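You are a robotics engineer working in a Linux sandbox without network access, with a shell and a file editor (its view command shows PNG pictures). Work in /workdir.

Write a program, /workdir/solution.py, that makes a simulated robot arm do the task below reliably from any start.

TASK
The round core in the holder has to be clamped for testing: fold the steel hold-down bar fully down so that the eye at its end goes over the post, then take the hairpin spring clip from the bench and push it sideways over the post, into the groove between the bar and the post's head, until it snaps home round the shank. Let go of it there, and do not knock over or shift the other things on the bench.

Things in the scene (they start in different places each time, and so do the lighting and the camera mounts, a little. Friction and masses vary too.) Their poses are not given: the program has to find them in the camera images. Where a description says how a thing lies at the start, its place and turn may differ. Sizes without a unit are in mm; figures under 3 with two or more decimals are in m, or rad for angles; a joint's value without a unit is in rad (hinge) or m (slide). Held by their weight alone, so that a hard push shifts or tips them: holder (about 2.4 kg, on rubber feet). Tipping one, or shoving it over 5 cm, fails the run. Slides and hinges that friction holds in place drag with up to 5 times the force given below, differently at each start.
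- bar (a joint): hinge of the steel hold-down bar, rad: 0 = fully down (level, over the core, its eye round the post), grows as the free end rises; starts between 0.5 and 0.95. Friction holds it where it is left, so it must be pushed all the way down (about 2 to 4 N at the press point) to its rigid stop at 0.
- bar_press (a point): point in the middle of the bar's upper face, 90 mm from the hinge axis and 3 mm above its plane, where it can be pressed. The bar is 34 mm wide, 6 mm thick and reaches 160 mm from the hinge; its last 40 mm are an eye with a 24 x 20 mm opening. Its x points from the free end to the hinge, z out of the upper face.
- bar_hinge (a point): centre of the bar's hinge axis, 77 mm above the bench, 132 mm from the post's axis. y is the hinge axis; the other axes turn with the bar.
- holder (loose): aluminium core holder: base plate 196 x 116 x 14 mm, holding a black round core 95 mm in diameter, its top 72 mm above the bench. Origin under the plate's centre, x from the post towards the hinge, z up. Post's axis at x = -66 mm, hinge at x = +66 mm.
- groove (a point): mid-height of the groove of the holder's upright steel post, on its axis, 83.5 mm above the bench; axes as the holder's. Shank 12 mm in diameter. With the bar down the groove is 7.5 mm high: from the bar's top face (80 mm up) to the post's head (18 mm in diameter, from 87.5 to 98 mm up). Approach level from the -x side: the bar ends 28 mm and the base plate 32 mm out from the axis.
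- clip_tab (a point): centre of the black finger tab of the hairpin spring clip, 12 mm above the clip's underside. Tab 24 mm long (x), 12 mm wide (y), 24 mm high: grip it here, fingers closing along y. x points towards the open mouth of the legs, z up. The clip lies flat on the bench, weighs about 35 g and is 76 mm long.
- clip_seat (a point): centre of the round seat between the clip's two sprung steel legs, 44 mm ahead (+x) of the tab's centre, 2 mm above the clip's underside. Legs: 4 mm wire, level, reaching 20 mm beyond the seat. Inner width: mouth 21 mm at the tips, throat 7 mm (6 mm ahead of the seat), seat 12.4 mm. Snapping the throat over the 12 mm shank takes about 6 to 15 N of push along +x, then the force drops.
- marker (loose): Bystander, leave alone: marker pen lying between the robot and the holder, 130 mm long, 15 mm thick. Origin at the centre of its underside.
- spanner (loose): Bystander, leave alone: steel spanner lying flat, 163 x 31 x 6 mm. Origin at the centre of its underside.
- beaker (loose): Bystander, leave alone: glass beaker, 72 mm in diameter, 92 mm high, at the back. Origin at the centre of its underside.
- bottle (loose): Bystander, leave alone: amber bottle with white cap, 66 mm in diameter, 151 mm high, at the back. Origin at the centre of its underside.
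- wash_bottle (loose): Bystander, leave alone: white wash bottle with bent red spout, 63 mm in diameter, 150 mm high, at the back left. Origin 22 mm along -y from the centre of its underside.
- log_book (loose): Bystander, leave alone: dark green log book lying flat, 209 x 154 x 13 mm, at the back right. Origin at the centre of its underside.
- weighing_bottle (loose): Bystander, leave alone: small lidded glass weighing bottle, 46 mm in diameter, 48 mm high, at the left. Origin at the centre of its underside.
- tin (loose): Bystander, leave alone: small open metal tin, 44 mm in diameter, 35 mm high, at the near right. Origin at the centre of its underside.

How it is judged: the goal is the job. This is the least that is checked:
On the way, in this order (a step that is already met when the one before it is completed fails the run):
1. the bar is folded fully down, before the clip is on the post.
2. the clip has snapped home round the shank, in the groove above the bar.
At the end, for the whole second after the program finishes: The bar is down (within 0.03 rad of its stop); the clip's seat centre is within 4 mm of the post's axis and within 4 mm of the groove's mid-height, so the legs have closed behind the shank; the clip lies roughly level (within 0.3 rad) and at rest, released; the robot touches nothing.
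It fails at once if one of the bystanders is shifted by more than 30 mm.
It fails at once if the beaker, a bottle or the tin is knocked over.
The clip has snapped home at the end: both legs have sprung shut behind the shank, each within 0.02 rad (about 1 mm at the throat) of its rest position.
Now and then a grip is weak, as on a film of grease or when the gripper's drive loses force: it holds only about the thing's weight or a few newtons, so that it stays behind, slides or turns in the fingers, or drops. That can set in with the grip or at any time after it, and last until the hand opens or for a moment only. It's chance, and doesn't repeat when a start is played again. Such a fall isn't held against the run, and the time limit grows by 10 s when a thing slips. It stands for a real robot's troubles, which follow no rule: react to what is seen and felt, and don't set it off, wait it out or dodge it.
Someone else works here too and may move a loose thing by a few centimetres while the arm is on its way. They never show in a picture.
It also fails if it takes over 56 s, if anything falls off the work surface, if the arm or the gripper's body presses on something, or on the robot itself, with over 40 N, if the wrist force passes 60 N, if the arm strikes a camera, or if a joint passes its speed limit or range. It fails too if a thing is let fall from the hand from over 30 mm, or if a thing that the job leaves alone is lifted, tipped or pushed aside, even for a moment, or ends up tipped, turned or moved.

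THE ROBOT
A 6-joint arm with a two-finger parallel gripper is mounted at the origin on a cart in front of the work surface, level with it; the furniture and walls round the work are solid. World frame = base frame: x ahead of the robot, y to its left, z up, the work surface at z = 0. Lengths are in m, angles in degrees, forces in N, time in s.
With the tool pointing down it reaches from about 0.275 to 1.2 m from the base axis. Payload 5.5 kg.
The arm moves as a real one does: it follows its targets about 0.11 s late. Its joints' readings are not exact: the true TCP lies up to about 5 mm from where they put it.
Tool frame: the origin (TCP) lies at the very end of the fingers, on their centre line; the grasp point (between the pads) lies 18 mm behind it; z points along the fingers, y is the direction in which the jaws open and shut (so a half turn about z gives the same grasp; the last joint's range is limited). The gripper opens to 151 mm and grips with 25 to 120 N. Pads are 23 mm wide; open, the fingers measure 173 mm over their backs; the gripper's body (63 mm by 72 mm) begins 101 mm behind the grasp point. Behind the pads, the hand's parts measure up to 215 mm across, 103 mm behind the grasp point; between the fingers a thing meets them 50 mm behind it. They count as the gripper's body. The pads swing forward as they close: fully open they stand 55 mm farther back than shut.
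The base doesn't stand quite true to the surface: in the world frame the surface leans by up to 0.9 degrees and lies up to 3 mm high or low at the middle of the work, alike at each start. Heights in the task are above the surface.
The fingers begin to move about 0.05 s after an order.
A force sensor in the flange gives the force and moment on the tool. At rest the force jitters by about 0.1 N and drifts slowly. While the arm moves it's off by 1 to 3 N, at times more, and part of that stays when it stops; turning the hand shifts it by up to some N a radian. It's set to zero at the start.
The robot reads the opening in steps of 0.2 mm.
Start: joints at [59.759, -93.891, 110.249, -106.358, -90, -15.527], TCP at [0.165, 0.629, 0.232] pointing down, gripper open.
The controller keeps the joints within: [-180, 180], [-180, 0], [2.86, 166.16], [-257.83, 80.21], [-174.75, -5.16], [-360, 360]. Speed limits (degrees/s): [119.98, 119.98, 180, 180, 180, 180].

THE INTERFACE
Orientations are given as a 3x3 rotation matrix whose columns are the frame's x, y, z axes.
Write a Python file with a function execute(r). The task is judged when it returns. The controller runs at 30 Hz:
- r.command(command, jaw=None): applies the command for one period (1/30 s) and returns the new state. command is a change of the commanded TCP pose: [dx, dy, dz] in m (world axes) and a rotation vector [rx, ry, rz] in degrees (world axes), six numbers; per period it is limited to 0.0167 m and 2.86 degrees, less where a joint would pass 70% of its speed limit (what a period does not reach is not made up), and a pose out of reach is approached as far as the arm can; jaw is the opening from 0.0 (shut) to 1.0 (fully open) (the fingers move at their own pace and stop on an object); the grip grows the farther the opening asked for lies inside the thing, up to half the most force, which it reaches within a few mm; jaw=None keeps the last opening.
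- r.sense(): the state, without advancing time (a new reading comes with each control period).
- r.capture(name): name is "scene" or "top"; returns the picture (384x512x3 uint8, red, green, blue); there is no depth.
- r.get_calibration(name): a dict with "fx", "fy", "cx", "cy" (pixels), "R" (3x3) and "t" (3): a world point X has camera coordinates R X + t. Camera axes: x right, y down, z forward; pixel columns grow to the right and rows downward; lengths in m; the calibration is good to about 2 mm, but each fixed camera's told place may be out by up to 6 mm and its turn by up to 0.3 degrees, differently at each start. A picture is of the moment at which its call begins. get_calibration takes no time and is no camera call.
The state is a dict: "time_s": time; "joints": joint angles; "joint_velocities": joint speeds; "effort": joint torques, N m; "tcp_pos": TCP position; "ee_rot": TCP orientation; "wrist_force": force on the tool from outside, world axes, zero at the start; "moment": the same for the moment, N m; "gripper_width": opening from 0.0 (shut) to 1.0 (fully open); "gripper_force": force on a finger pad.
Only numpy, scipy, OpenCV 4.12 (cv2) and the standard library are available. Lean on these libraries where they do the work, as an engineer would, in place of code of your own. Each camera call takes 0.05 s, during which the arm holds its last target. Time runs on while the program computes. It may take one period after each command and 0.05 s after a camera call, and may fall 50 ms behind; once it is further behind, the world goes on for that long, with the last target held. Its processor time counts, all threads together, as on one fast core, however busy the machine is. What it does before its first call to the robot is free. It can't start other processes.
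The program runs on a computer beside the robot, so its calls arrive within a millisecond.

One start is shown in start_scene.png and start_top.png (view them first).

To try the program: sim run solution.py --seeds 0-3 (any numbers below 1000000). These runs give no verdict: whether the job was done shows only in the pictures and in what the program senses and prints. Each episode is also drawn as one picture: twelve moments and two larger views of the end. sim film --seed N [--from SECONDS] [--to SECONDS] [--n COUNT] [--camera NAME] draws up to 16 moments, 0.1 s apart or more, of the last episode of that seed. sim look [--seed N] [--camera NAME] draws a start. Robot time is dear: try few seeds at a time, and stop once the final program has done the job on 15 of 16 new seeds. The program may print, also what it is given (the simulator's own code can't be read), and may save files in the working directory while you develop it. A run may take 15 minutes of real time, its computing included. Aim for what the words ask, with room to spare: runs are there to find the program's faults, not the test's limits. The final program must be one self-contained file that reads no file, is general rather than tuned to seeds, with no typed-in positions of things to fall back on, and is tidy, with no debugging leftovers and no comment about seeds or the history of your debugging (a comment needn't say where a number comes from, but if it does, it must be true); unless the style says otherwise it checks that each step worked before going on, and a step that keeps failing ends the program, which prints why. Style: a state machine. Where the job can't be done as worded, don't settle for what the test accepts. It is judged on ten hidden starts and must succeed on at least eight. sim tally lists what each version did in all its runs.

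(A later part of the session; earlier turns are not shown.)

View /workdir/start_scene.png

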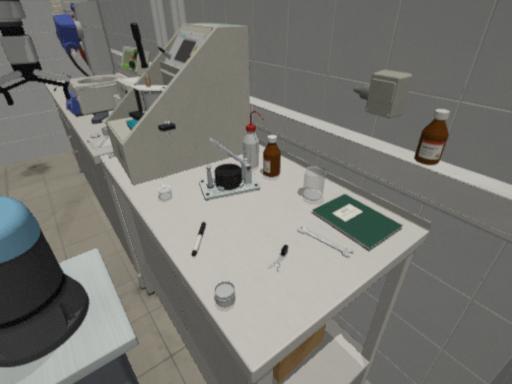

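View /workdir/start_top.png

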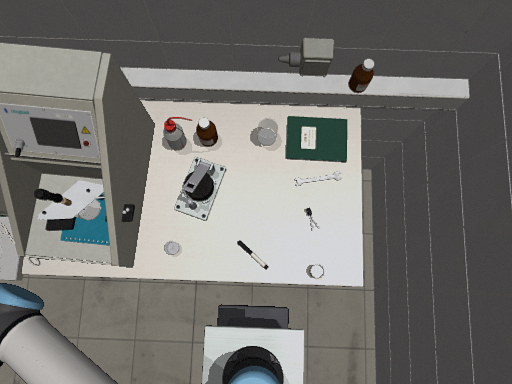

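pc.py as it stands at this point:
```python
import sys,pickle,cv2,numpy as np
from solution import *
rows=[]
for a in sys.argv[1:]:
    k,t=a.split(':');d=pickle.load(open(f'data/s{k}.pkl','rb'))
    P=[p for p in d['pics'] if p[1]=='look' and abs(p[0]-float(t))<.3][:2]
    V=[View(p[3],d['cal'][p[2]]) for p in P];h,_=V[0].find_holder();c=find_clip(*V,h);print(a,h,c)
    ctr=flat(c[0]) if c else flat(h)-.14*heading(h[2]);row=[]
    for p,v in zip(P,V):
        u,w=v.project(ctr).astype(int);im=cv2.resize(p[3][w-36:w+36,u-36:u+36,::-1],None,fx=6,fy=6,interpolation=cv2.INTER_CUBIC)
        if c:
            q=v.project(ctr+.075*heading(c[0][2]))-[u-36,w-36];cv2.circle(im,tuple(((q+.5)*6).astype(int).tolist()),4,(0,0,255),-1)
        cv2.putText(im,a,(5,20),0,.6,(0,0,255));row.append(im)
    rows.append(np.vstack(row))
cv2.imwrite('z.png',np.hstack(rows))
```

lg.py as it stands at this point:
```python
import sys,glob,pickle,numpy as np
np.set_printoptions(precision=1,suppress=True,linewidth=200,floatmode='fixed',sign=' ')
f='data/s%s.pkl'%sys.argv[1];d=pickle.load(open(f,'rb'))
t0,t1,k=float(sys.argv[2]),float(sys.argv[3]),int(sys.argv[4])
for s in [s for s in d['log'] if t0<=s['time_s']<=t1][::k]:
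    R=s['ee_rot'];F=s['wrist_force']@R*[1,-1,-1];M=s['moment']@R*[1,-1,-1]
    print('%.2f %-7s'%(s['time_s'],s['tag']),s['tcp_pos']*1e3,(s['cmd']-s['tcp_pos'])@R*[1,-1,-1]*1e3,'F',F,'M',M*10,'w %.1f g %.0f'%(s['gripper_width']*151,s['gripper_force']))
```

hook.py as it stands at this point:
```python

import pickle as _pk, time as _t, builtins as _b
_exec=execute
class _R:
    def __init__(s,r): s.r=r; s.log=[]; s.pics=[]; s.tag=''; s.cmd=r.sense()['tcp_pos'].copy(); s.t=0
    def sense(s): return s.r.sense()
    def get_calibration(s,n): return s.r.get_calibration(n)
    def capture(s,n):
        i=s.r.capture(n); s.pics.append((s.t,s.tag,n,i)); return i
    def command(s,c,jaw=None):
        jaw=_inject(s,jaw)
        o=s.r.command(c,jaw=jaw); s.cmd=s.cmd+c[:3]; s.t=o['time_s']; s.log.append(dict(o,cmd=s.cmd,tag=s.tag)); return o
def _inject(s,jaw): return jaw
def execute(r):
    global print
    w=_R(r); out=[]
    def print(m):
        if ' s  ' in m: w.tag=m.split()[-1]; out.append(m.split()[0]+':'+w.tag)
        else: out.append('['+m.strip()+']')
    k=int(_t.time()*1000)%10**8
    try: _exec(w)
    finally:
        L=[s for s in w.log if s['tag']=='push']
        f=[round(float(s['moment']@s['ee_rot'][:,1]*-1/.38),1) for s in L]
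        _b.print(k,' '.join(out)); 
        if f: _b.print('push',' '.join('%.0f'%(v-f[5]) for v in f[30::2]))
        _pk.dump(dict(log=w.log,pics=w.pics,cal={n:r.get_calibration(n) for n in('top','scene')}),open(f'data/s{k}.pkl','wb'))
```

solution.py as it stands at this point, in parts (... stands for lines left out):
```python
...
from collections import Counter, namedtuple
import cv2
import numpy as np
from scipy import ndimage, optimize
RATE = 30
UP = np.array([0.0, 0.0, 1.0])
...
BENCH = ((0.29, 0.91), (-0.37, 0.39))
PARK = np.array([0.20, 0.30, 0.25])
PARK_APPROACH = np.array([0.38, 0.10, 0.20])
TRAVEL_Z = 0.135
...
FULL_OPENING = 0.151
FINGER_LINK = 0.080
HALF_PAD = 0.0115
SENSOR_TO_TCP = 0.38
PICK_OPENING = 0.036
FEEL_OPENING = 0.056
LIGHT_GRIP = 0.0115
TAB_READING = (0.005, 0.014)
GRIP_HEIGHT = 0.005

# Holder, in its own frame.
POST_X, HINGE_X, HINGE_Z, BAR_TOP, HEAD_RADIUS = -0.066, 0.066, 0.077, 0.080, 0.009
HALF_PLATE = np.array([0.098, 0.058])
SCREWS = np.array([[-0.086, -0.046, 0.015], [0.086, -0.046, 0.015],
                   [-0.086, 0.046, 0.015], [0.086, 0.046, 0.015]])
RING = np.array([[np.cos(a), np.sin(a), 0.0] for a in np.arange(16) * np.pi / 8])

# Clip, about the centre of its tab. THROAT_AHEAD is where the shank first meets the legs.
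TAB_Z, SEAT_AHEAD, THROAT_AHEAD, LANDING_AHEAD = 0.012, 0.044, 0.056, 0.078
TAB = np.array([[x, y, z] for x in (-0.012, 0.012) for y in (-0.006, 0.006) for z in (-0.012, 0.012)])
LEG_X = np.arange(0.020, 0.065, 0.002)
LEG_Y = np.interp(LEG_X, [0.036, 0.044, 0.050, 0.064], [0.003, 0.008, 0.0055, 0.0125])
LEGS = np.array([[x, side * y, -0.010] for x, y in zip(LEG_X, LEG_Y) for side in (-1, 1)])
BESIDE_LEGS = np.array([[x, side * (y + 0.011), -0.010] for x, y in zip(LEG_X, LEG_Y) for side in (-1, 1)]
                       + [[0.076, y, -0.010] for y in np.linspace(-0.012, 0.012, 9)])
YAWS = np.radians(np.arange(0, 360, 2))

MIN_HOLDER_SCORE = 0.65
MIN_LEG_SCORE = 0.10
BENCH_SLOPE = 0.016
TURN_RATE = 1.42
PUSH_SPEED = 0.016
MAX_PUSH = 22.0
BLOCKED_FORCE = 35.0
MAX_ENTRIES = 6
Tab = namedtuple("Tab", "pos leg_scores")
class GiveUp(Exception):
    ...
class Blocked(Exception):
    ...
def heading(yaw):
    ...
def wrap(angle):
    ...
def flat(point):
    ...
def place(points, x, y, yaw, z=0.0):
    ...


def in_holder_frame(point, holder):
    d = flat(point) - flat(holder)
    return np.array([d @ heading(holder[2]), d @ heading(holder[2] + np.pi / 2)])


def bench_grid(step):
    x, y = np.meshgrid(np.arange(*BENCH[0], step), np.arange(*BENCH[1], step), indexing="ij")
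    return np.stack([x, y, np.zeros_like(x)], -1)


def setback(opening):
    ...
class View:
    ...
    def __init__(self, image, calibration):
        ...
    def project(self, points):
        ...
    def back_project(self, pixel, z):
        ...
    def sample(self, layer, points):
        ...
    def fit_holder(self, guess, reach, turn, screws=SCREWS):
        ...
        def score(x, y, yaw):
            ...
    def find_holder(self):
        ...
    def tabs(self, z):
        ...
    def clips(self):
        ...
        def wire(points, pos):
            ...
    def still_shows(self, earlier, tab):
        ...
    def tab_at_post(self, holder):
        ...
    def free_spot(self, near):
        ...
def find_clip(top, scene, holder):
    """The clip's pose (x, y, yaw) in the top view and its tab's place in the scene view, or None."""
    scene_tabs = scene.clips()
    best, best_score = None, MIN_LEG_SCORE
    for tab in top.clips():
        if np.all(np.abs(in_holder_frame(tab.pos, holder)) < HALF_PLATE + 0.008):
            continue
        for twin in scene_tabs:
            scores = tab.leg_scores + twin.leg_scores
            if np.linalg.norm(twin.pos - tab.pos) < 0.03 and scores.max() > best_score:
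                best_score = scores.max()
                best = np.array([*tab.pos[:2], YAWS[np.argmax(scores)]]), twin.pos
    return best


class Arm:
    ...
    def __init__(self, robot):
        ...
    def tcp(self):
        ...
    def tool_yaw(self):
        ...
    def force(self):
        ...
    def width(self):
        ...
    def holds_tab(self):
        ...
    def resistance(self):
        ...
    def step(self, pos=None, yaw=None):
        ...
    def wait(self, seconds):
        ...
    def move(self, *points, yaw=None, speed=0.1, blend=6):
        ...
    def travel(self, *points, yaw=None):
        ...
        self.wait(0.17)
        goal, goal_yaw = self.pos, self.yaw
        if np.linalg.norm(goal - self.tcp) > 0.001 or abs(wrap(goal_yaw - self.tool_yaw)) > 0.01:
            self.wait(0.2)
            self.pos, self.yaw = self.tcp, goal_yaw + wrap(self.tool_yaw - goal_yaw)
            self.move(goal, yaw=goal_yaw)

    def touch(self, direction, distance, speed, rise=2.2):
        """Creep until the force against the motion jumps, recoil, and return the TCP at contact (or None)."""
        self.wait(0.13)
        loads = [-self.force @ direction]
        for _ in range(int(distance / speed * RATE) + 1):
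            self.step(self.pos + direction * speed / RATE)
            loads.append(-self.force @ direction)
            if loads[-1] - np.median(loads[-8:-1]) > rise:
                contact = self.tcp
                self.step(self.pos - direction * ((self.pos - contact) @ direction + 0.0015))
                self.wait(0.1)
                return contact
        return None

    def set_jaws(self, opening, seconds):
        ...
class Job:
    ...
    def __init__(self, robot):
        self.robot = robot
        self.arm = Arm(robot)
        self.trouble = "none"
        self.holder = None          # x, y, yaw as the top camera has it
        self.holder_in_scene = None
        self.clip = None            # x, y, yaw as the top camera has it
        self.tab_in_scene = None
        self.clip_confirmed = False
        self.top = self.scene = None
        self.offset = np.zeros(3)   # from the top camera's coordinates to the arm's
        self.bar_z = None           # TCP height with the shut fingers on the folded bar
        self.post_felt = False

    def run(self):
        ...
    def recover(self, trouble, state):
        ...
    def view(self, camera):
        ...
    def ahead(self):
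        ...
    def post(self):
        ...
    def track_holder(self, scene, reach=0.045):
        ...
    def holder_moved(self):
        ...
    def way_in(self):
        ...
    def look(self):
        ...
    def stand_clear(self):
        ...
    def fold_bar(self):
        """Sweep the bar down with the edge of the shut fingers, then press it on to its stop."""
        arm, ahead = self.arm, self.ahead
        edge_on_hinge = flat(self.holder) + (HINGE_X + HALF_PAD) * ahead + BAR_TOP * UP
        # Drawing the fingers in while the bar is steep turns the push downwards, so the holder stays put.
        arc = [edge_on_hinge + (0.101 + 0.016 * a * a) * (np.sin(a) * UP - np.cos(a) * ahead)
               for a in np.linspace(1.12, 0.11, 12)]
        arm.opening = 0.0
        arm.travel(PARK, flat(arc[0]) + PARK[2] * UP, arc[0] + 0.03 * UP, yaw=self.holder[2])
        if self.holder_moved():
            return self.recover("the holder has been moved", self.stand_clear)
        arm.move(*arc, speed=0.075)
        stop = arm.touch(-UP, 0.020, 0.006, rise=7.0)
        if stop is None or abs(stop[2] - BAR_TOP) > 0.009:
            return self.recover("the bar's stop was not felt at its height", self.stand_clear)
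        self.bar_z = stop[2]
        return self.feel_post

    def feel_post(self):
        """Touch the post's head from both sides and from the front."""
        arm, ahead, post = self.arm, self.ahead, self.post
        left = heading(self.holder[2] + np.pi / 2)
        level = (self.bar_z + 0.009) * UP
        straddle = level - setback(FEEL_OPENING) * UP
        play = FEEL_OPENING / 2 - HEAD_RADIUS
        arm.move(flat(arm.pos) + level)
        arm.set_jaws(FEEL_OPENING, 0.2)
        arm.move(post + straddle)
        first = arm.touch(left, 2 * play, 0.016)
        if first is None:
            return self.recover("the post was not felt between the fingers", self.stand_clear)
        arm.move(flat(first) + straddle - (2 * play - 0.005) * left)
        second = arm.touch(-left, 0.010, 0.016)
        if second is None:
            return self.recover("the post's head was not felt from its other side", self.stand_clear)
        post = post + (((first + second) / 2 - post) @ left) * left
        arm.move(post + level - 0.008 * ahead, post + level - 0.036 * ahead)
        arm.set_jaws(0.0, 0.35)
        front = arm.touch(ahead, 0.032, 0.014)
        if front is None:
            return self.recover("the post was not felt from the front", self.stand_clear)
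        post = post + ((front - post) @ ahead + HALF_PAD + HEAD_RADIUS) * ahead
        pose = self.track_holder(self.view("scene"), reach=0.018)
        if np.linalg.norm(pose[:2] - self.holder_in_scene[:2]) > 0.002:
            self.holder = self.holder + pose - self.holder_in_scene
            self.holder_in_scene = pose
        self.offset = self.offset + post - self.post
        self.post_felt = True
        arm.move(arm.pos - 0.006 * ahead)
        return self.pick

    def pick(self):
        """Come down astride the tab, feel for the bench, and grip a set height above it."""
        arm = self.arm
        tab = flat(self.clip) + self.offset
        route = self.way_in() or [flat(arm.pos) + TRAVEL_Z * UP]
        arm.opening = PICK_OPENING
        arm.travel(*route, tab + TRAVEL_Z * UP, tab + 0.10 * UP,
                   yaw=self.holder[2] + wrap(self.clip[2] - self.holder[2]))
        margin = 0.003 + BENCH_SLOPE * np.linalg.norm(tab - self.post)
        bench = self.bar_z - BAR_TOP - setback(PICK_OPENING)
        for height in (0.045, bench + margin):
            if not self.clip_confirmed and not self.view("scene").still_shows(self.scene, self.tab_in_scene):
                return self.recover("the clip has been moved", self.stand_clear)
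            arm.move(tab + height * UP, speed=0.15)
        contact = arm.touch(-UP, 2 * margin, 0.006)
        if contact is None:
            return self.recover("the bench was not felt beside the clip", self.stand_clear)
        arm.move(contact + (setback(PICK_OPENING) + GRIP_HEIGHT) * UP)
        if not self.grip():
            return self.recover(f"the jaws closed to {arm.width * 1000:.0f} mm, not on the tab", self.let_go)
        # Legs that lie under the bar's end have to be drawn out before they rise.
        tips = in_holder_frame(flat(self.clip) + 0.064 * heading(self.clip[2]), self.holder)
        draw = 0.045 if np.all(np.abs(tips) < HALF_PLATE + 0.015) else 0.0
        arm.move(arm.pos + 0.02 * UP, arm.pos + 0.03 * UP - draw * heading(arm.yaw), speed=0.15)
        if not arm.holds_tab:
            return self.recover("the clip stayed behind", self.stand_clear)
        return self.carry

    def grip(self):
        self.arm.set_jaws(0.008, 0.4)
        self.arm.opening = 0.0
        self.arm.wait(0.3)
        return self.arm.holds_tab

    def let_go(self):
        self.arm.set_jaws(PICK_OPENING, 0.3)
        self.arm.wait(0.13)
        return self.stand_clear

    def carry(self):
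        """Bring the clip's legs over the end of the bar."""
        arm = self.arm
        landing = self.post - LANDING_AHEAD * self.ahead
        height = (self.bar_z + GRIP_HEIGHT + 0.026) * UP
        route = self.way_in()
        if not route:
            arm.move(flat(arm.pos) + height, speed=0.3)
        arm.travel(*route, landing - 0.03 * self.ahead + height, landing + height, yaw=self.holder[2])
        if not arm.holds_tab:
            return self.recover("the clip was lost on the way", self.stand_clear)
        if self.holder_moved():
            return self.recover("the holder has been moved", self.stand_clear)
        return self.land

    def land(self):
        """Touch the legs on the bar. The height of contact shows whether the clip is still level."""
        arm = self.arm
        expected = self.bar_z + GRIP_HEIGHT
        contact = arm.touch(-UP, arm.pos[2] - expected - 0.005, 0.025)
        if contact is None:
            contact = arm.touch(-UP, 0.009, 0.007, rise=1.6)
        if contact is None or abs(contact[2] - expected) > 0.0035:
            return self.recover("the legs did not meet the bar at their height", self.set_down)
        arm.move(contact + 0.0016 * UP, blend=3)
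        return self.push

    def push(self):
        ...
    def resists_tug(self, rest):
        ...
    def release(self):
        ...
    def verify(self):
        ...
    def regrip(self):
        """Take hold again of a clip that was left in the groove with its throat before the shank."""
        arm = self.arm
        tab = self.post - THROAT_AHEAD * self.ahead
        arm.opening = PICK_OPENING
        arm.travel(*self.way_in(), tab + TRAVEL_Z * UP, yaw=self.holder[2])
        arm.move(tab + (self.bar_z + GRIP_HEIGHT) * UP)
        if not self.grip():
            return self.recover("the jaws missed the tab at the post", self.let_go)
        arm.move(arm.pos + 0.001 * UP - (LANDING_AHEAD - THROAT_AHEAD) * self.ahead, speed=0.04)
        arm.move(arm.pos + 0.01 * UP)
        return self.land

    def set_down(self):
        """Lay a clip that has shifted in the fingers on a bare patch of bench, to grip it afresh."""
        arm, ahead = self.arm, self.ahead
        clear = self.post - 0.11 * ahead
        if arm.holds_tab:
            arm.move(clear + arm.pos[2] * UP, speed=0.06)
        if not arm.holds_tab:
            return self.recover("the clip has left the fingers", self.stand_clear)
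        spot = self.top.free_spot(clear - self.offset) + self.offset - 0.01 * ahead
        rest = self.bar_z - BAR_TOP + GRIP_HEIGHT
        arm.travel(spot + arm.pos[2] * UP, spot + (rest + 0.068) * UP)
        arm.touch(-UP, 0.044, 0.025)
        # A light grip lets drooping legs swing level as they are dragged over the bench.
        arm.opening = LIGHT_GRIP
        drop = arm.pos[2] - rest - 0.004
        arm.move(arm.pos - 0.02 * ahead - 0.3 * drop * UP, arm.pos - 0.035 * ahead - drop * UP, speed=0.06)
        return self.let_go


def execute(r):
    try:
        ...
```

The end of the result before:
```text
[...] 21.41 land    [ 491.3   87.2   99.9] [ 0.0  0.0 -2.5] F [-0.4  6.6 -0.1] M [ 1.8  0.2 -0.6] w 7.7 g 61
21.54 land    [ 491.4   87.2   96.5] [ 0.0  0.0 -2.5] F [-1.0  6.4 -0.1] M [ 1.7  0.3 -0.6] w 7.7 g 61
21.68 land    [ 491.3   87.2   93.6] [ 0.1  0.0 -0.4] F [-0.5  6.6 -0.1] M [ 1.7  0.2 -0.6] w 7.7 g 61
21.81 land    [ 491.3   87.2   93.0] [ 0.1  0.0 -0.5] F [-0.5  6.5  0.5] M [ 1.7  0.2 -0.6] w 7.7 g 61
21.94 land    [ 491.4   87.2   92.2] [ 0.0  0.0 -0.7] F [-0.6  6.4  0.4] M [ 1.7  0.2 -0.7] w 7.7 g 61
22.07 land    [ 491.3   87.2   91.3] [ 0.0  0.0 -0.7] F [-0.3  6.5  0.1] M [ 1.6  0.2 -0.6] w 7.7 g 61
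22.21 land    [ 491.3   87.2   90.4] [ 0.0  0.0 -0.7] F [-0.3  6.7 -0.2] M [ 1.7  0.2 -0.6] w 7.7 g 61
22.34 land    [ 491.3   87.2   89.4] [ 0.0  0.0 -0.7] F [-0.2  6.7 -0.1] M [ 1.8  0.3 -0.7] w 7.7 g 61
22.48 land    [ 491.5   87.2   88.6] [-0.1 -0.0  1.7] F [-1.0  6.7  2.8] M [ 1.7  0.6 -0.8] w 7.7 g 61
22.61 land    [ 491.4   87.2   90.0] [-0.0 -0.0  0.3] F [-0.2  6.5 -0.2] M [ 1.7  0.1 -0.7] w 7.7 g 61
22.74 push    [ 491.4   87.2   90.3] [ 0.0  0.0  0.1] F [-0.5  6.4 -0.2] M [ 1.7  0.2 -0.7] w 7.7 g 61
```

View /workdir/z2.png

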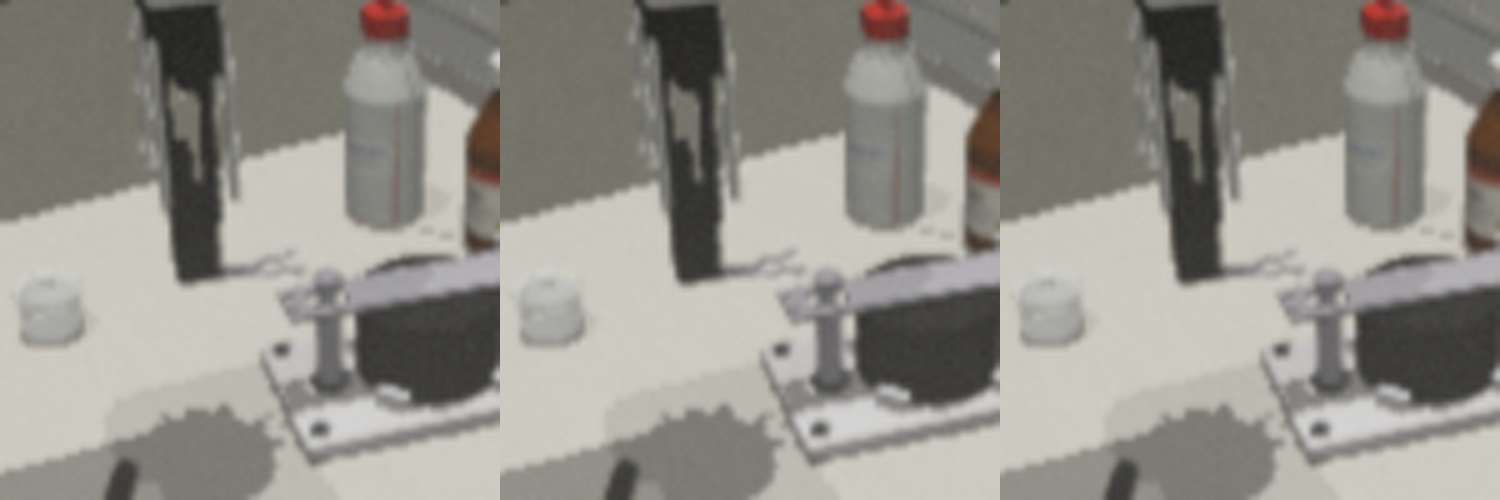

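```bash
cd /workdir; python3 - <<'E'
s=open('solution.py').read()
def rep(a,b):
    global s
    assert s.count(a)==1,a
    s=s.replace(a,b)
rep('''    def touch(self, direction, distance, speed, rise=2.2):
        """Creep until the force against the motion jumps, recoil, and return the TCP at contact (or None)."""
        self.wait(0.13)
        loads = [-self.force @ direction]
        for _ in range(int(distance / speed * RATE) + 1):
            self.step(self.pos + direction * speed / RATE)
''','''    def touch(self, direction, *stretches, rise=2.2):
        """Creep over (distance, speed) stretches until the force against the motion jumps, and recoil.

        Returns the TCP at contact, or None.
        """
        self.wait(0.13)
        loads = [-self.force @ direction]
        speeds = [speed for distance, speed in stretches for _ in range(round(distance / speed * RATE))]
        for speed in speeds + [0.0] * 3:
            self.step(self.pos + direction * speed / RATE)
''')
rep("-UP, 0.020, 0.006, rise","-UP, (0.020, 0.006), rise")
rep("left, 2 * play, 0.016)","left, (2 * play, 0.016))")
rep("-left, 0.010, 0.016)","-left, (0.010, 0.016))")
rep("ahead, 0.032, 0.014)","ahead, (0.032, 0.014))")
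rep("-UP, 0.044, 0.025)","-UP, (0.044, 0.025))")
rep('''        expected = self.bar_z + GRIP_HEIGHT
        contact = arm.touch(-UP, arm.pos[2] - expected - 0.005, 0.025)
        if contact is None:
            contact = arm.touch(-UP, 0.009, 0.007, rise=1.6)
''','''        expected = self.bar_z + self.grip_height
        contact = arm.touch(-UP, (arm.pos[2] - expected - 0.003, 0.025), (0.007, 0.007), rise=1.8)
''')
rep('''        for height in (0.045, bench + margin):
''','''        fingers = place(FINGER_CORNERS, *self.clip)
        by_plate = any(on_plate(corner, self.holder, 0.004) for corner in fingers)
        self.grip_height = HIGH_GRIP if by_plate else GRIP_HEIGHT
        for height in (0.045, bench + margin + (PLATE_TOP if by_plate else 0.0)):
''')
rep('''        contact = arm.touch(-UP, 2 * margin, 0.006)
        if contact is None:
            return self.recover("the bench was not felt beside the clip", self.stand_clear)
        arm.move(contact + (setback(PICK_OPENING) + GRIP_HEIGHT) * UP)
''','''        if not by_plate:
            contact = arm.touch(-UP, (2 * margin, 0.006))
            if contact is None:
                return self.recover("the bench was not felt beside the clip", self.stand_clear)
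            bench = contact[2]
        arm.move(tab + (bench + setback(PICK_OPENING) + self.grip_height) * UP)
''')
rep('''        tips = in_holder_frame(flat(self.clip) + 0.064 * heading(self.clip[2]), self.holder)
        draw = 0.045 if np.all(np.abs(tips) < HALF_PLATE + 0.015) else 0.0
''','''        tips = flat(self.clip) + LEG_X[-1] * heading(self.clip[2])
        draw = 0.045 if on_plate(tips, self.holder, 0.015) else 0.0
''')
rep("np.all(np.abs(in_holder_frame(tab.pos, holder)) < HALF_PLATE + 0.008)","on_plate(tab.pos, holder, 0.002)")
rep('''def bench_grid''','''def on_plate(point, holder, margin):
    return np.all(np.abs(in_holder_frame(point, holder)) < HALF_PLATE + margin)


def bench_grid''')
rep("GRIP_HEIGHT = 0.005\n","""FINGER_CORNERS = np.array([[x, y, 0.0] for x in (-HALF_PAD, HALF_PAD) for y in (-0.029, 0.0, 0.029)])
GRIP_HEIGHT = 0.005  # fingertips above the clip's underside
HIGH_GRIP = 0.017    # the same where the fingers have to stay above the holder's plate
""")
rep("HALF_PLATE = np.array([0.098, 0.058])","HALF_PLATE, PLATE_TOP = np.array([0.098, 0.058]), 0.014")
rep("        self.post_felt = False\n","        self.post_felt = False\n        self.grip_height = GRIP_HEIGHT\n")
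rep('''(self.bar_z + GRIP_HEIGHT + 0.026) * UP
        route = self.way_in()
        if not route:
            arm.move(flat(arm.pos) + height, speed=0.3)
''','''(self.bar_z + self.grip_height + 0.026) * UP
        route = self.way_in()
        if not route:
            arm.move(flat(arm.pos) + height, speed=0.3)
            x, y = in_holder_frame(arm.pos - self.offset, self.holder)
            if x > ROUND_PLATE[0] and y < ROUND_PLATE[1]:
                route = [place(np.array([ROUND_PLATE]), *self.holder)[0] + self.offset + height]
''')
rep("RING = ","ROUND_PLATE = (-0.155, -0.105, 0.0)  # waypoint that keeps the carried clip from passing over the holder\nRING = ")
rep("rest = self.bar_z - BAR_TOP + GRIP_HEIGHT","rest = self.bar_z - BAR_TOP + self.grip_height")
rep('''        arm.move(tab + (self.bar_z + GRIP_HEIGHT) * UP)
''','''        self.grip_height = GRIP_HEIGHT
        arm.move(tab + (self.bar_z + self.grip_height) * UP)
''')
open('solution.py','w').write(s)
s=open('hook.py').read()
rep("cal={n:r.get_calibration(n) for n in('top','scene')})","cal=cal)")
rep("    w=_R(r);","    cal={n:r.get_calibration(n) for n in('top','scene')}; w=_R(r);")
open('hook.py','w').write(s)
E
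cat > mk2.sh <<'E'
# usage: mk2.sh "[(state,delay,duration,opening_mm),...]" : loosen the jaws once per entry, in order
cat solution.py hook.py > d.py
cat >> d.py <<F

_Q=$1; _S={}
def _inject(s,jaw):
    if _Q and s.tag==_Q[0][0] and 't0' not in _S and _S.get('armed',True): _S['t0']=s.t+_Q[0][1]
    if s.tag=='pick': _S['armed']=True
    if 't0' in _S and s.t>=_S['t0']:
        if s.t<_S['t0']+_Q[0][2] and jaw<.02/.151: return _Q[0][3]/151
        _Q.pop(0); del _S['t0']; _S['armed']=False
    return jaw
F
E
sh mk2.sh "[('land',0.3,1.0,12.2),('land',0.9,1.0,12.2)]"; sim run d.py --seeds 12-13 | grep -v drawn;  sh mk2.sh "[('push',0.3,1.0,12.2),('push',1.0,1.5,11.7)]"; sim run d.py --seeds 14-15 | grep -v drawn
```

```text
seed 12: stopped at 56.00 s: out of time (56.0 s, 0.44 s of it while the program computed)
  peaks (forces smoothed over 0.04 s; joint_speed as a share of its limit): {'wrist_N': 20.05, 'joint_speed': 0.63}
  printed:
    16935838 0.0:look 0.0:fold_bar 6.6:feel_post 13.0:pick 19.2:carry 21.7:land [the legs did not meet the bar at their height] 24.0:set_down [the clip has left the fingers] 24.0:stand_clear 25.7:look 25.7:pick 31.5:carry 32.5:land [the legs did not meet the bar at their height] 34.7:set_down [the clip has left the fingers] 34.7:stand_clear 36.4:look 36.4:pick 42.2:carry 43.2:land [the legs did not meet the bar at their height] 45.5:set_down 50.1:let_go 50.6:stand_clear 52.5:look 52.5:pick
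seed 13: stopped at 56.00 s: out of time (56.0 s, 0.36 s of it while the program computed)
  peaks (forces smoothed over 0.04 s; joint_speed as a share of its limit): {'wrist_N': 20.39, 'joint_speed': 0.5}; upsets: ['clip was moved 32 mm at 13.3 s']
  printed:
    16935966 0.0:look 0.0:fold_bar 6.5:feel_post 12.7:pick [the clip has been moved] 14.3:stand_clear 16.4:look 16.4:pick 23.0:carry 25.1:land [the legs did not meet the bar at their height] 27.3:set_down [the clip has left the fingers] 27.3:stand_clear 29.1:look 29.1:pick 34.9:carry 35.9:land [the legs did not meet the bar at their height] 38.1:set_down [the clip has left the fingers] 38.1:stand_clear 39.9:look 39.9:pick 45.7:carry 46.7:land [the legs did not meet the bar at their height] 48.9:set_down 53.6:let_go 54.0:stand_clear 56.0:look
2 run
seed 14: ran (57.19 s, 0.39 s of it while the program computed)
  peaks (forces smoothed over 0.04 s; joint_speed as a share of its limit): {'wrist_N': 23.21, 'joint_speed': 0.5}
  printed:
    17060622 0.0:look 0.0:fold_bar 6.5:feel_post 12.6:pick 19.2:carry 21.9:land 23.6:push [the clip did not snap home (push 0.1 N)] 25.1:set_down [the clip has left the fingers] 25.1:stand_clear 26.8:look 26.8:pick 32.4:carry 33.4:land [the legs did not meet the bar at their height] 35.6:set_down 40.1:let_go 40.5:stand_clear 42.5:look 42.5:pick 48.3:carry 49.7:land 51.5:push 54.5:release 55.8:verify [the clip is home, its tab 45 mm from the post]
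    push -0 -0 -0 -0 -0 -0 -0 0 -0 -0 0 0 0 0 -0 0 -0 0 -0 0 -0 -0 -0 -0 -0 -0 0 -0 -0 0 -0 -0 -0 0 2 4 4 5 4 3 2 1 -1 -2 -2 -0 6 4 -1 -3 -3
seed 15: ran (56.45 s, 0.35 s of it while the program computed)
  peaks (forces smoothed over 0.04 s; joint_speed as a share of its limit): {'wrist_N': 19.69, 'joint_speed': 0.49}
  printed:
    17060623 0.0:look 0.0:fold_bar 6.6:feel_post 13.3:pick 18.8:carry 20.5:land 22.3:push [the clip did not snap home (push 0.1 N)] 23.8:set_down [the clip has left the fingers] 23.8:stand_clear 25.6:look 25.6:pick 31.4:carry 32.5:land [the legs did not meet the bar at their height] 34.7:set_down 39.4:let_go 39.8:stand_clear 41.8:look 41.8:pick 47.5:carry 49.1:land 51.0:push 53.8:release 55.1:verify [the clip is home, its tab 47 mm from the post]
    push 0 0 0 0 0 0 0 -0 0 0 0 0 0 0 0 0 0 0 0 0 0 0 0 0 0 0 0 0 0 0 0 0 1 3 4 4 3 3 2 1 -0 -2 -2 -1 2 8 1 -1 -2 -3
2 run
```

```bash
cd /workdir; python3 pc.py 16935838:25.7 16935838:36.4 16935966:29.1 16935966:39.9 17060622:26.8; python3 lg.py 16935838 41 45.6 6;  python3 lg.py 17060622 34.6 35.7 3; python3 lg.py 17060623 33.6 34.8 3
```

View /workdir/z.png

```text
16935838:25.7 [ 0.54962916  0.15609387 -0.22896621] (array([0.39833769, 0.1951284 , 6.03883921]), array([0.39756808, 0.18932195, 0.012     ]))
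16935838:36.4 [ 0.5494983   0.15568431 -0.2347178 ] (array([0.40910624, 0.19384935, 5.93411946]), array([0.40899869, 0.18792456, 0.012     ]))
16935966:29.1 [ 0.53987431  0.18664609 -0.17198991] (array([0.39422864, 0.22007635, 5.93411946]), array([0.38936838, 0.22367432, 0.012     ]))
16935966:39.9 [ 0.53986569  0.18664729 -0.17204357] (array([0.39042715, 0.20510692, 6.24827872]), array([0.38523291, 0.20715793, 0.012     ]))
17060622:26.8 [0.5435336  0.16202916 0.2541361 ] (array([0.4026209 , 0.12629744, 0.2443461 ]), array([0.40550595, 0.13102946, 0.012     ]))
41.01 pick    [ 409.7  186.5    7.2] [-0.1 -0.0  0.2] F [ 0.1  2.5  0.1] M [-1.4 -0.2  0.4] w 32.1 g 0
41.21 pick    [ 409.6  186.5    7.3] [-0.0 -0.0 -0.0] F [-0.0  2.5 -0.1] M [-1.3 -0.0  0.3] w 16.8 g 0
41.41 pick    [ 410.2  186.5    7.7] [-0.5 -0.2 -0.4] F [ 0.6  2.8  5.8] M [-0.6 -1.2  0.4] w 8.2 g 60
41.61 pick    [ 410.2  186.5    7.7] [-0.6 -0.2  0.4] F [ 0.6  2.9  5.7] M [-0.4 -1.4  0.4] w 8.2 g 60
41.81 pick    [ 408.9  186.6   15.4] [-3.3  0.1  9.9] F [ 0.9  2.4 -1.5] M [-1.5 -1.2  0.3] w 8.2 g 61
42.01 pick    [ 395.5  191.8   30.4] [-13.8  -0.1   3.4] F [ 1.0  1.9  0.8] M [-1.1 -0.7  0.4] w 8.2 g 61
42.21 pick    [ 372.6  200.0   36.0] [-5.6 -0.0  1.3] F [-1.5  1.9  0.5] M [-1.5  2.3  0.2] w 8.2 g 61
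42.41 carry   [ 366.7  201.8   48.2] [  0.5   0.3  22.9] F [-0.4  2.2 -2.3] M [-1.2  0.2  0.3] w 8.2 g 61
42.61 carry   [ 367.8  201.9   96.4] [-0.4 -0.2 16.4] F [ 0.2  3.1  1.5] M [-1.3 -0.1  0.3] w 8.2 g 61
42.81 carry   [ 371.1  199.3  114.2] [10.9 -2.1  0.2] F [-1.9  2.0  0.3] M [-1.3  2.9  0.3] w 8.2 g 61
43.01 carry   [ 394.6  187.4  114.5] [13.0 -1.3 -0.1] F [ 1.3  2.2 -0.2] M [-1.9 -0.8  0.3] w 8.2 g 61
43.21 carry   [ 409.4  181.9  114.4] [ 0.6  0.0  0.0] F [ 0.4  2.0 -0.3] M [-1.3 -1.0  0.2] w 8.2 g 61
43.46 land    [ 409.9  181.8  114.4] [ 0.0  0.0 -0.8] F [ 0.3  2.1 -0.4] M [-1.3  0.3  0.3] w 8.2 g 61
43.66 land    [ 410.0  181.8  111.1] [-0.0 -0.0 -2.5] F [ 0.2  2.7  0.4] M [-1.1  0.2  0.2] w 8.2 g 61
43.86 land    [ 409.9  181.8  106.1] [ 0.0  0.0 -2.5] F [ 0.7  2.0  0.3] M [-1.1  0.2  0.1] w 8.2 g 61
44.06 land    [ 409.9  181.8  101.1] [ 0.0  0.0 -2.5] F [ 0.5  1.9  0.2] M [-1.0  0.2  0.1] w 8.2 g 61
44.26 land    [ 409.9  181.8   96.1] [ 0.0  0.0 -2.5] F [ 0.4  2.3 -0.0] M [-1.1  0.2  0.2] w 8.2 g 61
44.46 land    [ 409.8  181.8   91.4] [ 0.1  0.0 -1.0] F [ 0.7  2.3 -0.2] M [-1.1  0.3  0.1] w 8.2 g 61
44.66 land    [ 409.9  181.8   89.6] [ 0.1  0.0 -0.7] F [ 0.1  2.5  0.4] M [-1.1  0.3  0.2] w 8.2 g 61
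44.86 land    [ 409.9  181.8   88.3] [ 0.0  0.0 -0.7] F [ 0.6  2.4 -0.3] M [-1.1  0.4  0.1] w 8.2 g 61
45.06 land    [ 409.9  181.8   86.9] [ 0.0  0.0 -0.7] F [ 0.8  2.4 -0.3] M [-1.2  0.3  0.1] w 8.2 g 61
45.26 land    [ 409.9  181.8   85.5] [ 0.0  0.0 -0.7] F [ 0.2  2.2  0.4] M [-1.2  0.2  0.2] w 8.2 g 61
45.46 land    [ 409.9  181.8   84.2] [ 0.1  0.0 -0.1] F [ 0.2  2.3  0.2] M [-1.0  0.3  0.3] w 8.2 g 61
34.62 land    [ 407.3  115.6   91.3] [ 0.1 -0.0 -1.0] F [-0.0  0.9 -0.5] M [-0.3  0.3 -0.1] w 8.2 g 61
34.73 land    [ 407.4  115.6   90.3] [ 0.1 -0.0 -0.7] F [-0.1  0.2 -0.3] M [-0.3  0.3 -0.1] w 8.2 g 61
34.83 land    [ 407.4  115.6   89.6] [ 0.0 -0.0 -0.7] F [-0.0  0.6 -0.4] M [-0.2  0.4 -0.1] w 8.2 g 61
34.92 land    [ 407.4  115.6   88.9] [ 0.0 -0.0 -0.7] F [ 0.3  0.7  0.1] M [-0.2  0.2 -0.0] w 8.2 g 61
35.02 land    [ 407.4  115.6   88.2] [ 0.0 -0.0 -0.7] F [-0.1  0.9 -0.2] M [-0.3  0.2  0.0] w 8.2 g 61
35.12 land    [ 407.4  115.6   87.5] [ 0.0 -0.0 -0.7] F [-0.4  0.7 -0.1] M [-0.2  0.2  0.0] w 8.2 g 61
35.23 land    [ 407.4  115.6   86.8] [ 0.0 -0.0 -0.7] F [-0.1  0.9 -0.3] M [-0.3  0.3 -0.0] w 8.2 g 61
35.33 land    [ 407.4  115.6   86.1] [ 0.0 -0.0 -0.7] F [-0.1  0.9 -0.5] M [-0.2  0.2 -0.0] w 8.2 g 61
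35.42 land    [ 407.4  115.6   85.4] [ 0.0 -0.0 -0.7] F [-0.0  0.6 -0.0] M [-0.2  0.2 -0.1] w 8.2 g 61
35.52 land    [ 407.4  115.6   84.7] [ 0.0 -0.0 -0.7] F [-0.3  1.0  0.0] M [-0.2  0.2 -0.0] w 8.2 g 61
35.62 land    [ 407.4  115.6   84.1] [ 0.1 -0.0 -0.1] F [-0.2  0.7 -0.3] M [-0.2  0.1  0.1] w 8.2 g 61
33.62 land    [ 432.1  188.8   92.9] [ 0.0  0.0 -1.9] F [ 2.2 -3.8  0.6] M [ 0.8  0.2 -1.2] w 8.0 g 61
33.73 land    [ 432.0  188.8   91.0] [ 0.1  0.0 -0.8] F [ 2.1 -3.6  0.1] M [ 0.7  0.7 -1.0] w 8.0 g 61
33.83 land    [ 432.0  188.8   90.2] [ 0.1  0.0 -0.7] F [ 2.2 -3.6 -0.2] M [ 0.6  0.5 -1.2] w 8.0 g 61
33.92 land    [ 432.1  188.8   89.5] [ 0.0  0.0 -0.7] F [ 2.6 -3.3 -0.1] M [ 0.7  0.6 -1.1] w 8.0 g 61
34.02 land    [ 432.1  188.8   88.8] [ 0.0  0.0 -0.7] F [ 2.1 -3.4  0.2] M [ 0.7  0.5 -1.2] w 8.0 g 61
34.12 land    [ 432.1  188.8   88.1] [ 0.0  0.0 -0.7] F [ 2.4 -3.6  0.3] M [ 0.8  0.6 -1.3] w 8.0 g 61
34.23 land    [ 432.1  188.8   87.4] [ 0.0  0.0 -0.7] F [ 2.0 -3.4  0.4] M [ 0.7  0.3 -1.1] w 8.0 g 61
34.33 land    [ 432.1  188.8   86.7] [ 0.0  0.0 -0.7] F [ 2.2 -3.3  0.4] M [ 0.7  0.3 -1.2] w 8.0 g 61
34.42 land    [ 432.1  188.8   86.0] [ 0.0  0.0 -0.7] F [ 2.3 -3.4  0.4] M [ 0.7  0.4 -1.1] w 8.0 g 61
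34.52 land    [ 432.1  188.8   85.3] [ 0.0  0.0 -0.7] F [ 2.2 -3.2  0.3] M [ 0.8  0.4 -1.2] w 8.0 g 61
34.62 land    [ 432.1  188.8   84.6] [ 0.0  0.0 -0.4] F [ 2.3 -3.4  0.5] M [ 0.8  0.3 -1.2] w 8.0 g 61
34.73 set_down [ 432.0  188.8   84.2] [-0.2  0.0 -0.0] F [ 2.5 -3.4  0.2] M [ 0.6  0.5 -1.2] w 8.0 g 61
```

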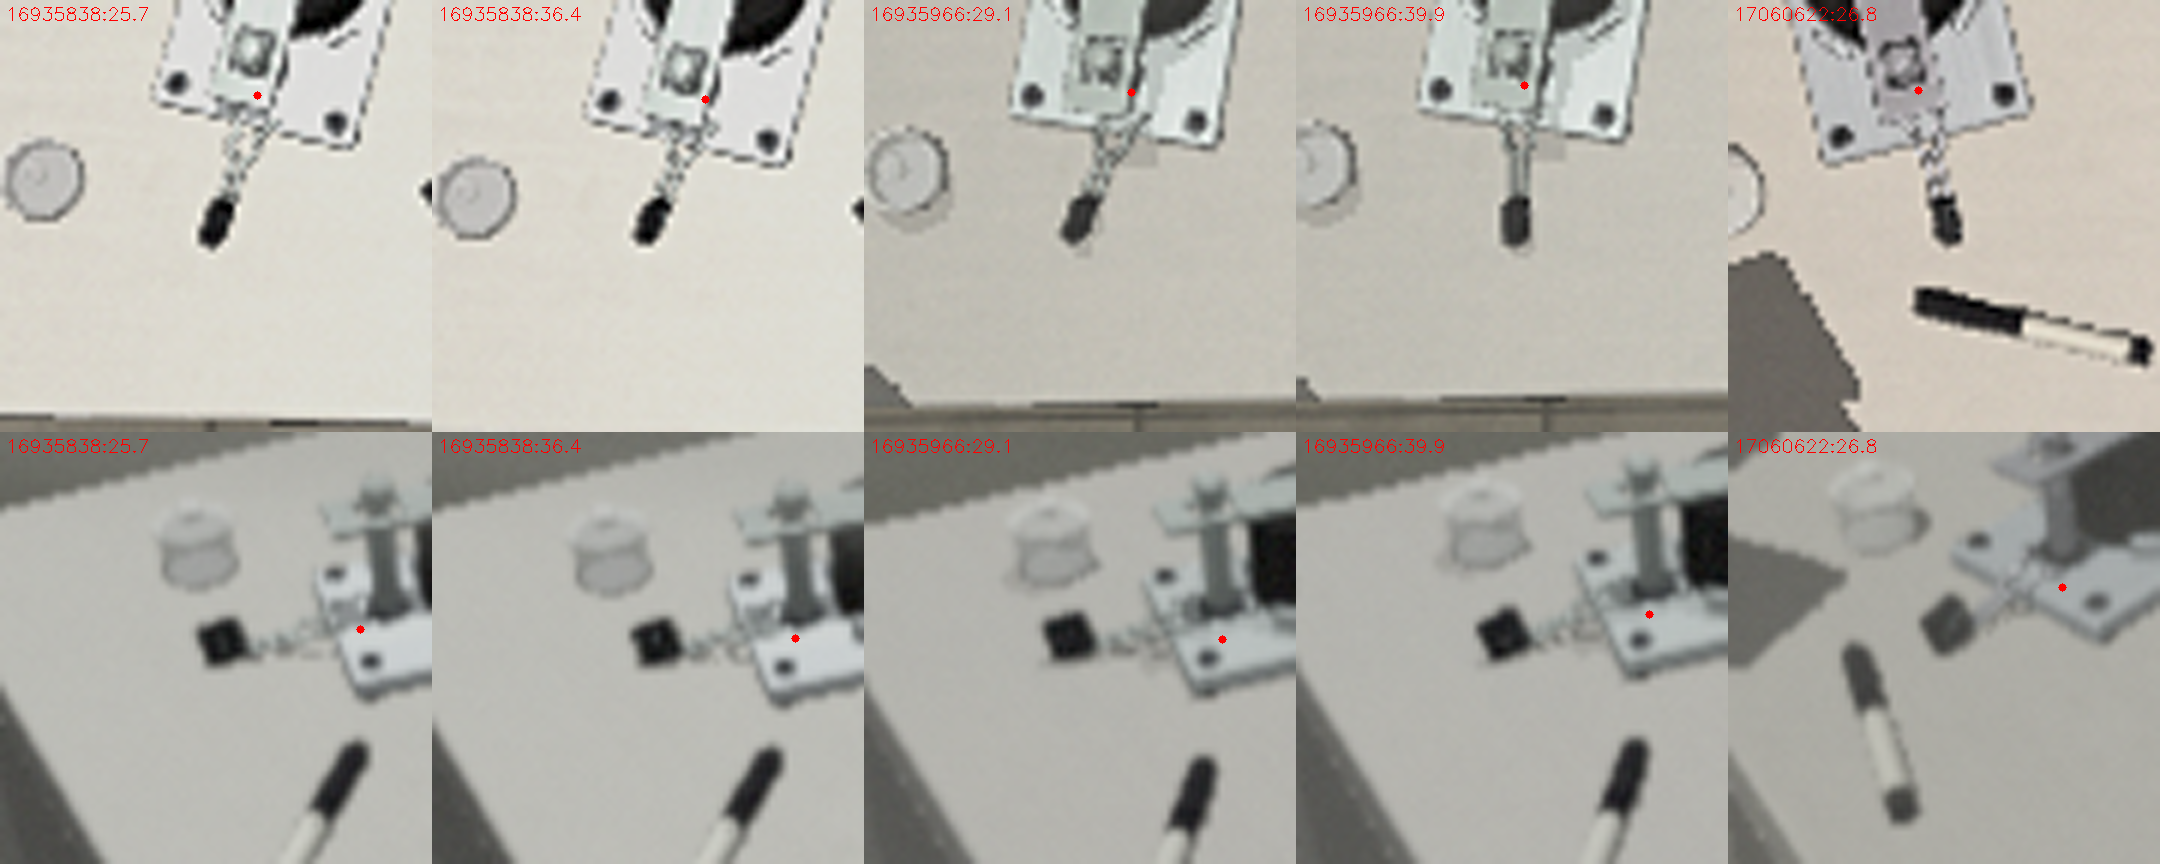

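```bash
cd /workdir; python3 - <<'E'
s=open('solution.py').read()
def rep(a,b):
    global s
    assert s.count(a)==1,a
    s=s.replace(a,b)
a=s.index("        if not self.grip():\n            return self.recover(f\"the jaws closed"); b=s.index("    def grip(self)")
s=s[:a]+'''        if not self.grip():
            return self.recover(f"the jaws closed to {arm.width * 1000:.0f} mm, not on the tab", self.let_go)
        if any(on_plate(tip, self.holder, 0.003) for tip in place(LEG_TIPS, *self.clip)):
            return self.draw_off_plate
        return self.lift

    def draw_off_plate(self):
        """A fallen clip may lean on the plate: draw its legs off, let it settle level, and grip again."""
        arm = self.arm
        tab = in_holder_frame(self.clip, self.holder)
        axis = np.argmax(np.abs(tab) - HALF_PLATE)
        sign = np.sign(tab[axis])
        inmost = min(sign * in_holder_frame(tip, self.holder)[axis] for tip in place(LEG_TIPS, *self.clip))
        draw = (HALF_PLATE[axis] + 0.010 - inmost) * sign * heading(self.holder[2] + axis * np.pi / 2)
        arm.move(arm.pos + 0.002 * UP, arm.pos + 0.002 * UP + draw, arm.pos + draw, speed=0.05)
        arm.set_jaws(0.022, 0.15)
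        arm.wait(0.3)
        if not self.grip():
            return self.recover("the tab was not there to grip again", self.let_go)
        return self.lift

    def lift(self):
        self.arm.move(self.arm.pos + 0.025 * UP, speed=0.15)
        if not self.arm.holds_tab:
            return self.recover("the clip stayed behind", self.stand_clear)
        return self.carry

'''+s[b:]
rep("BESIDE_LEGS = np","LEG_TIPS = LEGS[-2:]\nBESIDE_LEGS = np")
open('solution.py','w').write(s)
E
sh mk2.sh "[('land',0.9,1.0,12.2)]"; sim run d.py --seeds 16-17 | grep -v drawn;  sh mk2.sh "[('carry',0.3,1.6,12.07)]"; sim run d.py --seeds 18-19 | grep -v drawn;  sh mk2.sh "[('push',1.0,2,11.8)]"; sim run d.py --seeds 20-21 | grep -v drawn
```

```text
seed 16: ran (45.88 s, 0.44 s of it while the program computed)
  peaks (forces smoothed over 0.04 s; joint_speed as a share of its limit): {'wrist_N': 21.77, 'joint_speed': 0.5}; upsets: ['clip was moved 20 mm at 14.3 s']
  printed:
    17229864 0.0:look 0.0:fold_bar 6.7:feel_post 13.8:pick [the clip has been moved] 15.3:stand_clear 17.5:look 17.5:pick 23.8:lift 24.1:carry 26.1:land [the legs did not meet the bar at their height] 28.3:set_down [the clip has left the fingers] 28.3:stand_clear 30.1:look 30.1:pick 35.3:draw_off_plate 37.3:lift 37.7:carry 38.7:land 40.5:push 43.1:release 44.5:verify [the clip is home, its tab 46 mm from the post]
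    push 0 0 0 0 0 1 2 2 3 3 4 3 3 2 1 -1 -2 -2 -1 3 2 -2 -3 -3
seed 17: ran (48.24 s, 0.46 s of it while the program computed)
  peaks (forces smoothed over 0.04 s; joint_speed as a share of its limit): {'wrist_N': 20.04, 'joint_speed': 0.5}
  printed:
    17229596 0.0:look 0.0:fold_bar 7.0:feel_post 13.7:pick 18.2:lift 18.6:carry 20.1:land [the legs did not meet the bar at their height] 22.3:set_down [the clip has left the fingers] 22.3:stand_clear 24.1:look 24.1:pick 29.4:draw_off_plate 31.2:lift 31.6:carry [the clip was lost on the way] 32.5:stand_clear 34.3:look 34.3:pick 39.6:lift 39.9:carry 40.9:land 42.8:push 45.5:release 46.8:verify [the clip is home, its tab 47 mm from the post]
    push 0 0 0 0 0 0 0 0 1 2 4 5 3 3 3 2 0 -1 -2 -1 2 6 0 -2 -2 -2
2 run
seed 18: ran (42.8 s, 0.42 s of it while the program computed)
  peaks (forces smoothed over 0.04 s; joint_speed as a share of its limit): {'wrist_N': 21.12, 'joint_speed': 0.69}; upsets: ['clip was moved 35 mm at 13.8 s']
  printed:
    17356108 0.0:look 0.0:fold_bar 6.8:feel_post 13.1:pick [the clip has been moved] 14.7:stand_clear 16.9:look 16.9:pick 22.9:lift 23.2:carry [the clip was lost on the way] 25.2:stand_clear 26.9:look 26.9:pick 32.8:lift 33.2:carry 35.5:land 37.2:push 40.1:release 41.5:verify [the clip is home, its tab 45 mm from the post]
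    push 0 0 0 0 0 0 0 0 0 0 0 1 3 4 4 4 3 2 0 -1 -2 -2 -0 5 3 -1 -2 -3
seed 19: ran (39.92 s, 0.3 s of it while the program computed)
  peaks (forces smoothed over 0.04 s; joint_speed as a share of its limit): {'wrist_N': 19.28, 'joint_speed': 0.49}
  printed:
    17355529 0.0:look 0.0:fold_bar 6.7:feel_post 12.9:pick 18.2:lift 18.5:carry 20.3:land [the legs did not meet the bar at their height] 22.6:set_down [the clip has left the fingers] 22.6:stand_clear 24.4:look 24.4:pick 30.3:lift 30.7:carry 32.4:land 34.3:push 37.2:release 38.5:verify [the clip is home, its tab 46 mm from the post]
    push 0 0 0 0 0 0 0 0 0 0 0 1 3 4 5 4 3 2 0 -1 -2 -2 -0 5 3 -1 -2 -3
2 run
seed 20: ran (33.62 s, 0.4 s of it while the program computed)
  peaks (forces smoothed over 0.04 s; joint_speed as a share of its limit): {'wrist_N': 17.04, 'joint_speed': 0.5}; upsets: ['clip was moved 26 mm at 4.6 s']
  printed:
    17465263 0.0:look 0.0:fold_bar 6.8:feel_post 13.8:pick [the clip has been moved] 15.8:stand_clear 17.9:look 17.9:pick 23.6:lift 24.0:carry 26.4:land 28.2:push 30.9:release 32.3:verify [the clip is home, its tab 46 mm from the post]
    push 0 0 0 0 0 0 0 0 0 2 3 4 5 3 3 2 1 -0 -2 -2 -1 3 2 -2 -3 -3
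seed 21: ran (29.94 s, 0.21 s of it while the program computed)
  peaks (forces smoothed over 0.04 s; joint_speed as a share of its limit): {'wrist_N': 26.18, 'joint_speed': 0.42}
  printed:
    17465222 0.0:look 0.0:fold_bar 6.7:feel_post 12.7:pick 19.5:lift 19.8:carry 22.8:land 24.6:push 27.3:release 28.6:verify [the clip is home, its tab 47 mm from the post]
    push -0 0 -0 -0 -0 -0 -0 -0 0 2 3 4 5 4 3 2 0 -1 -2 -2 0 6 -0 -2 -3 -3
2 run
```

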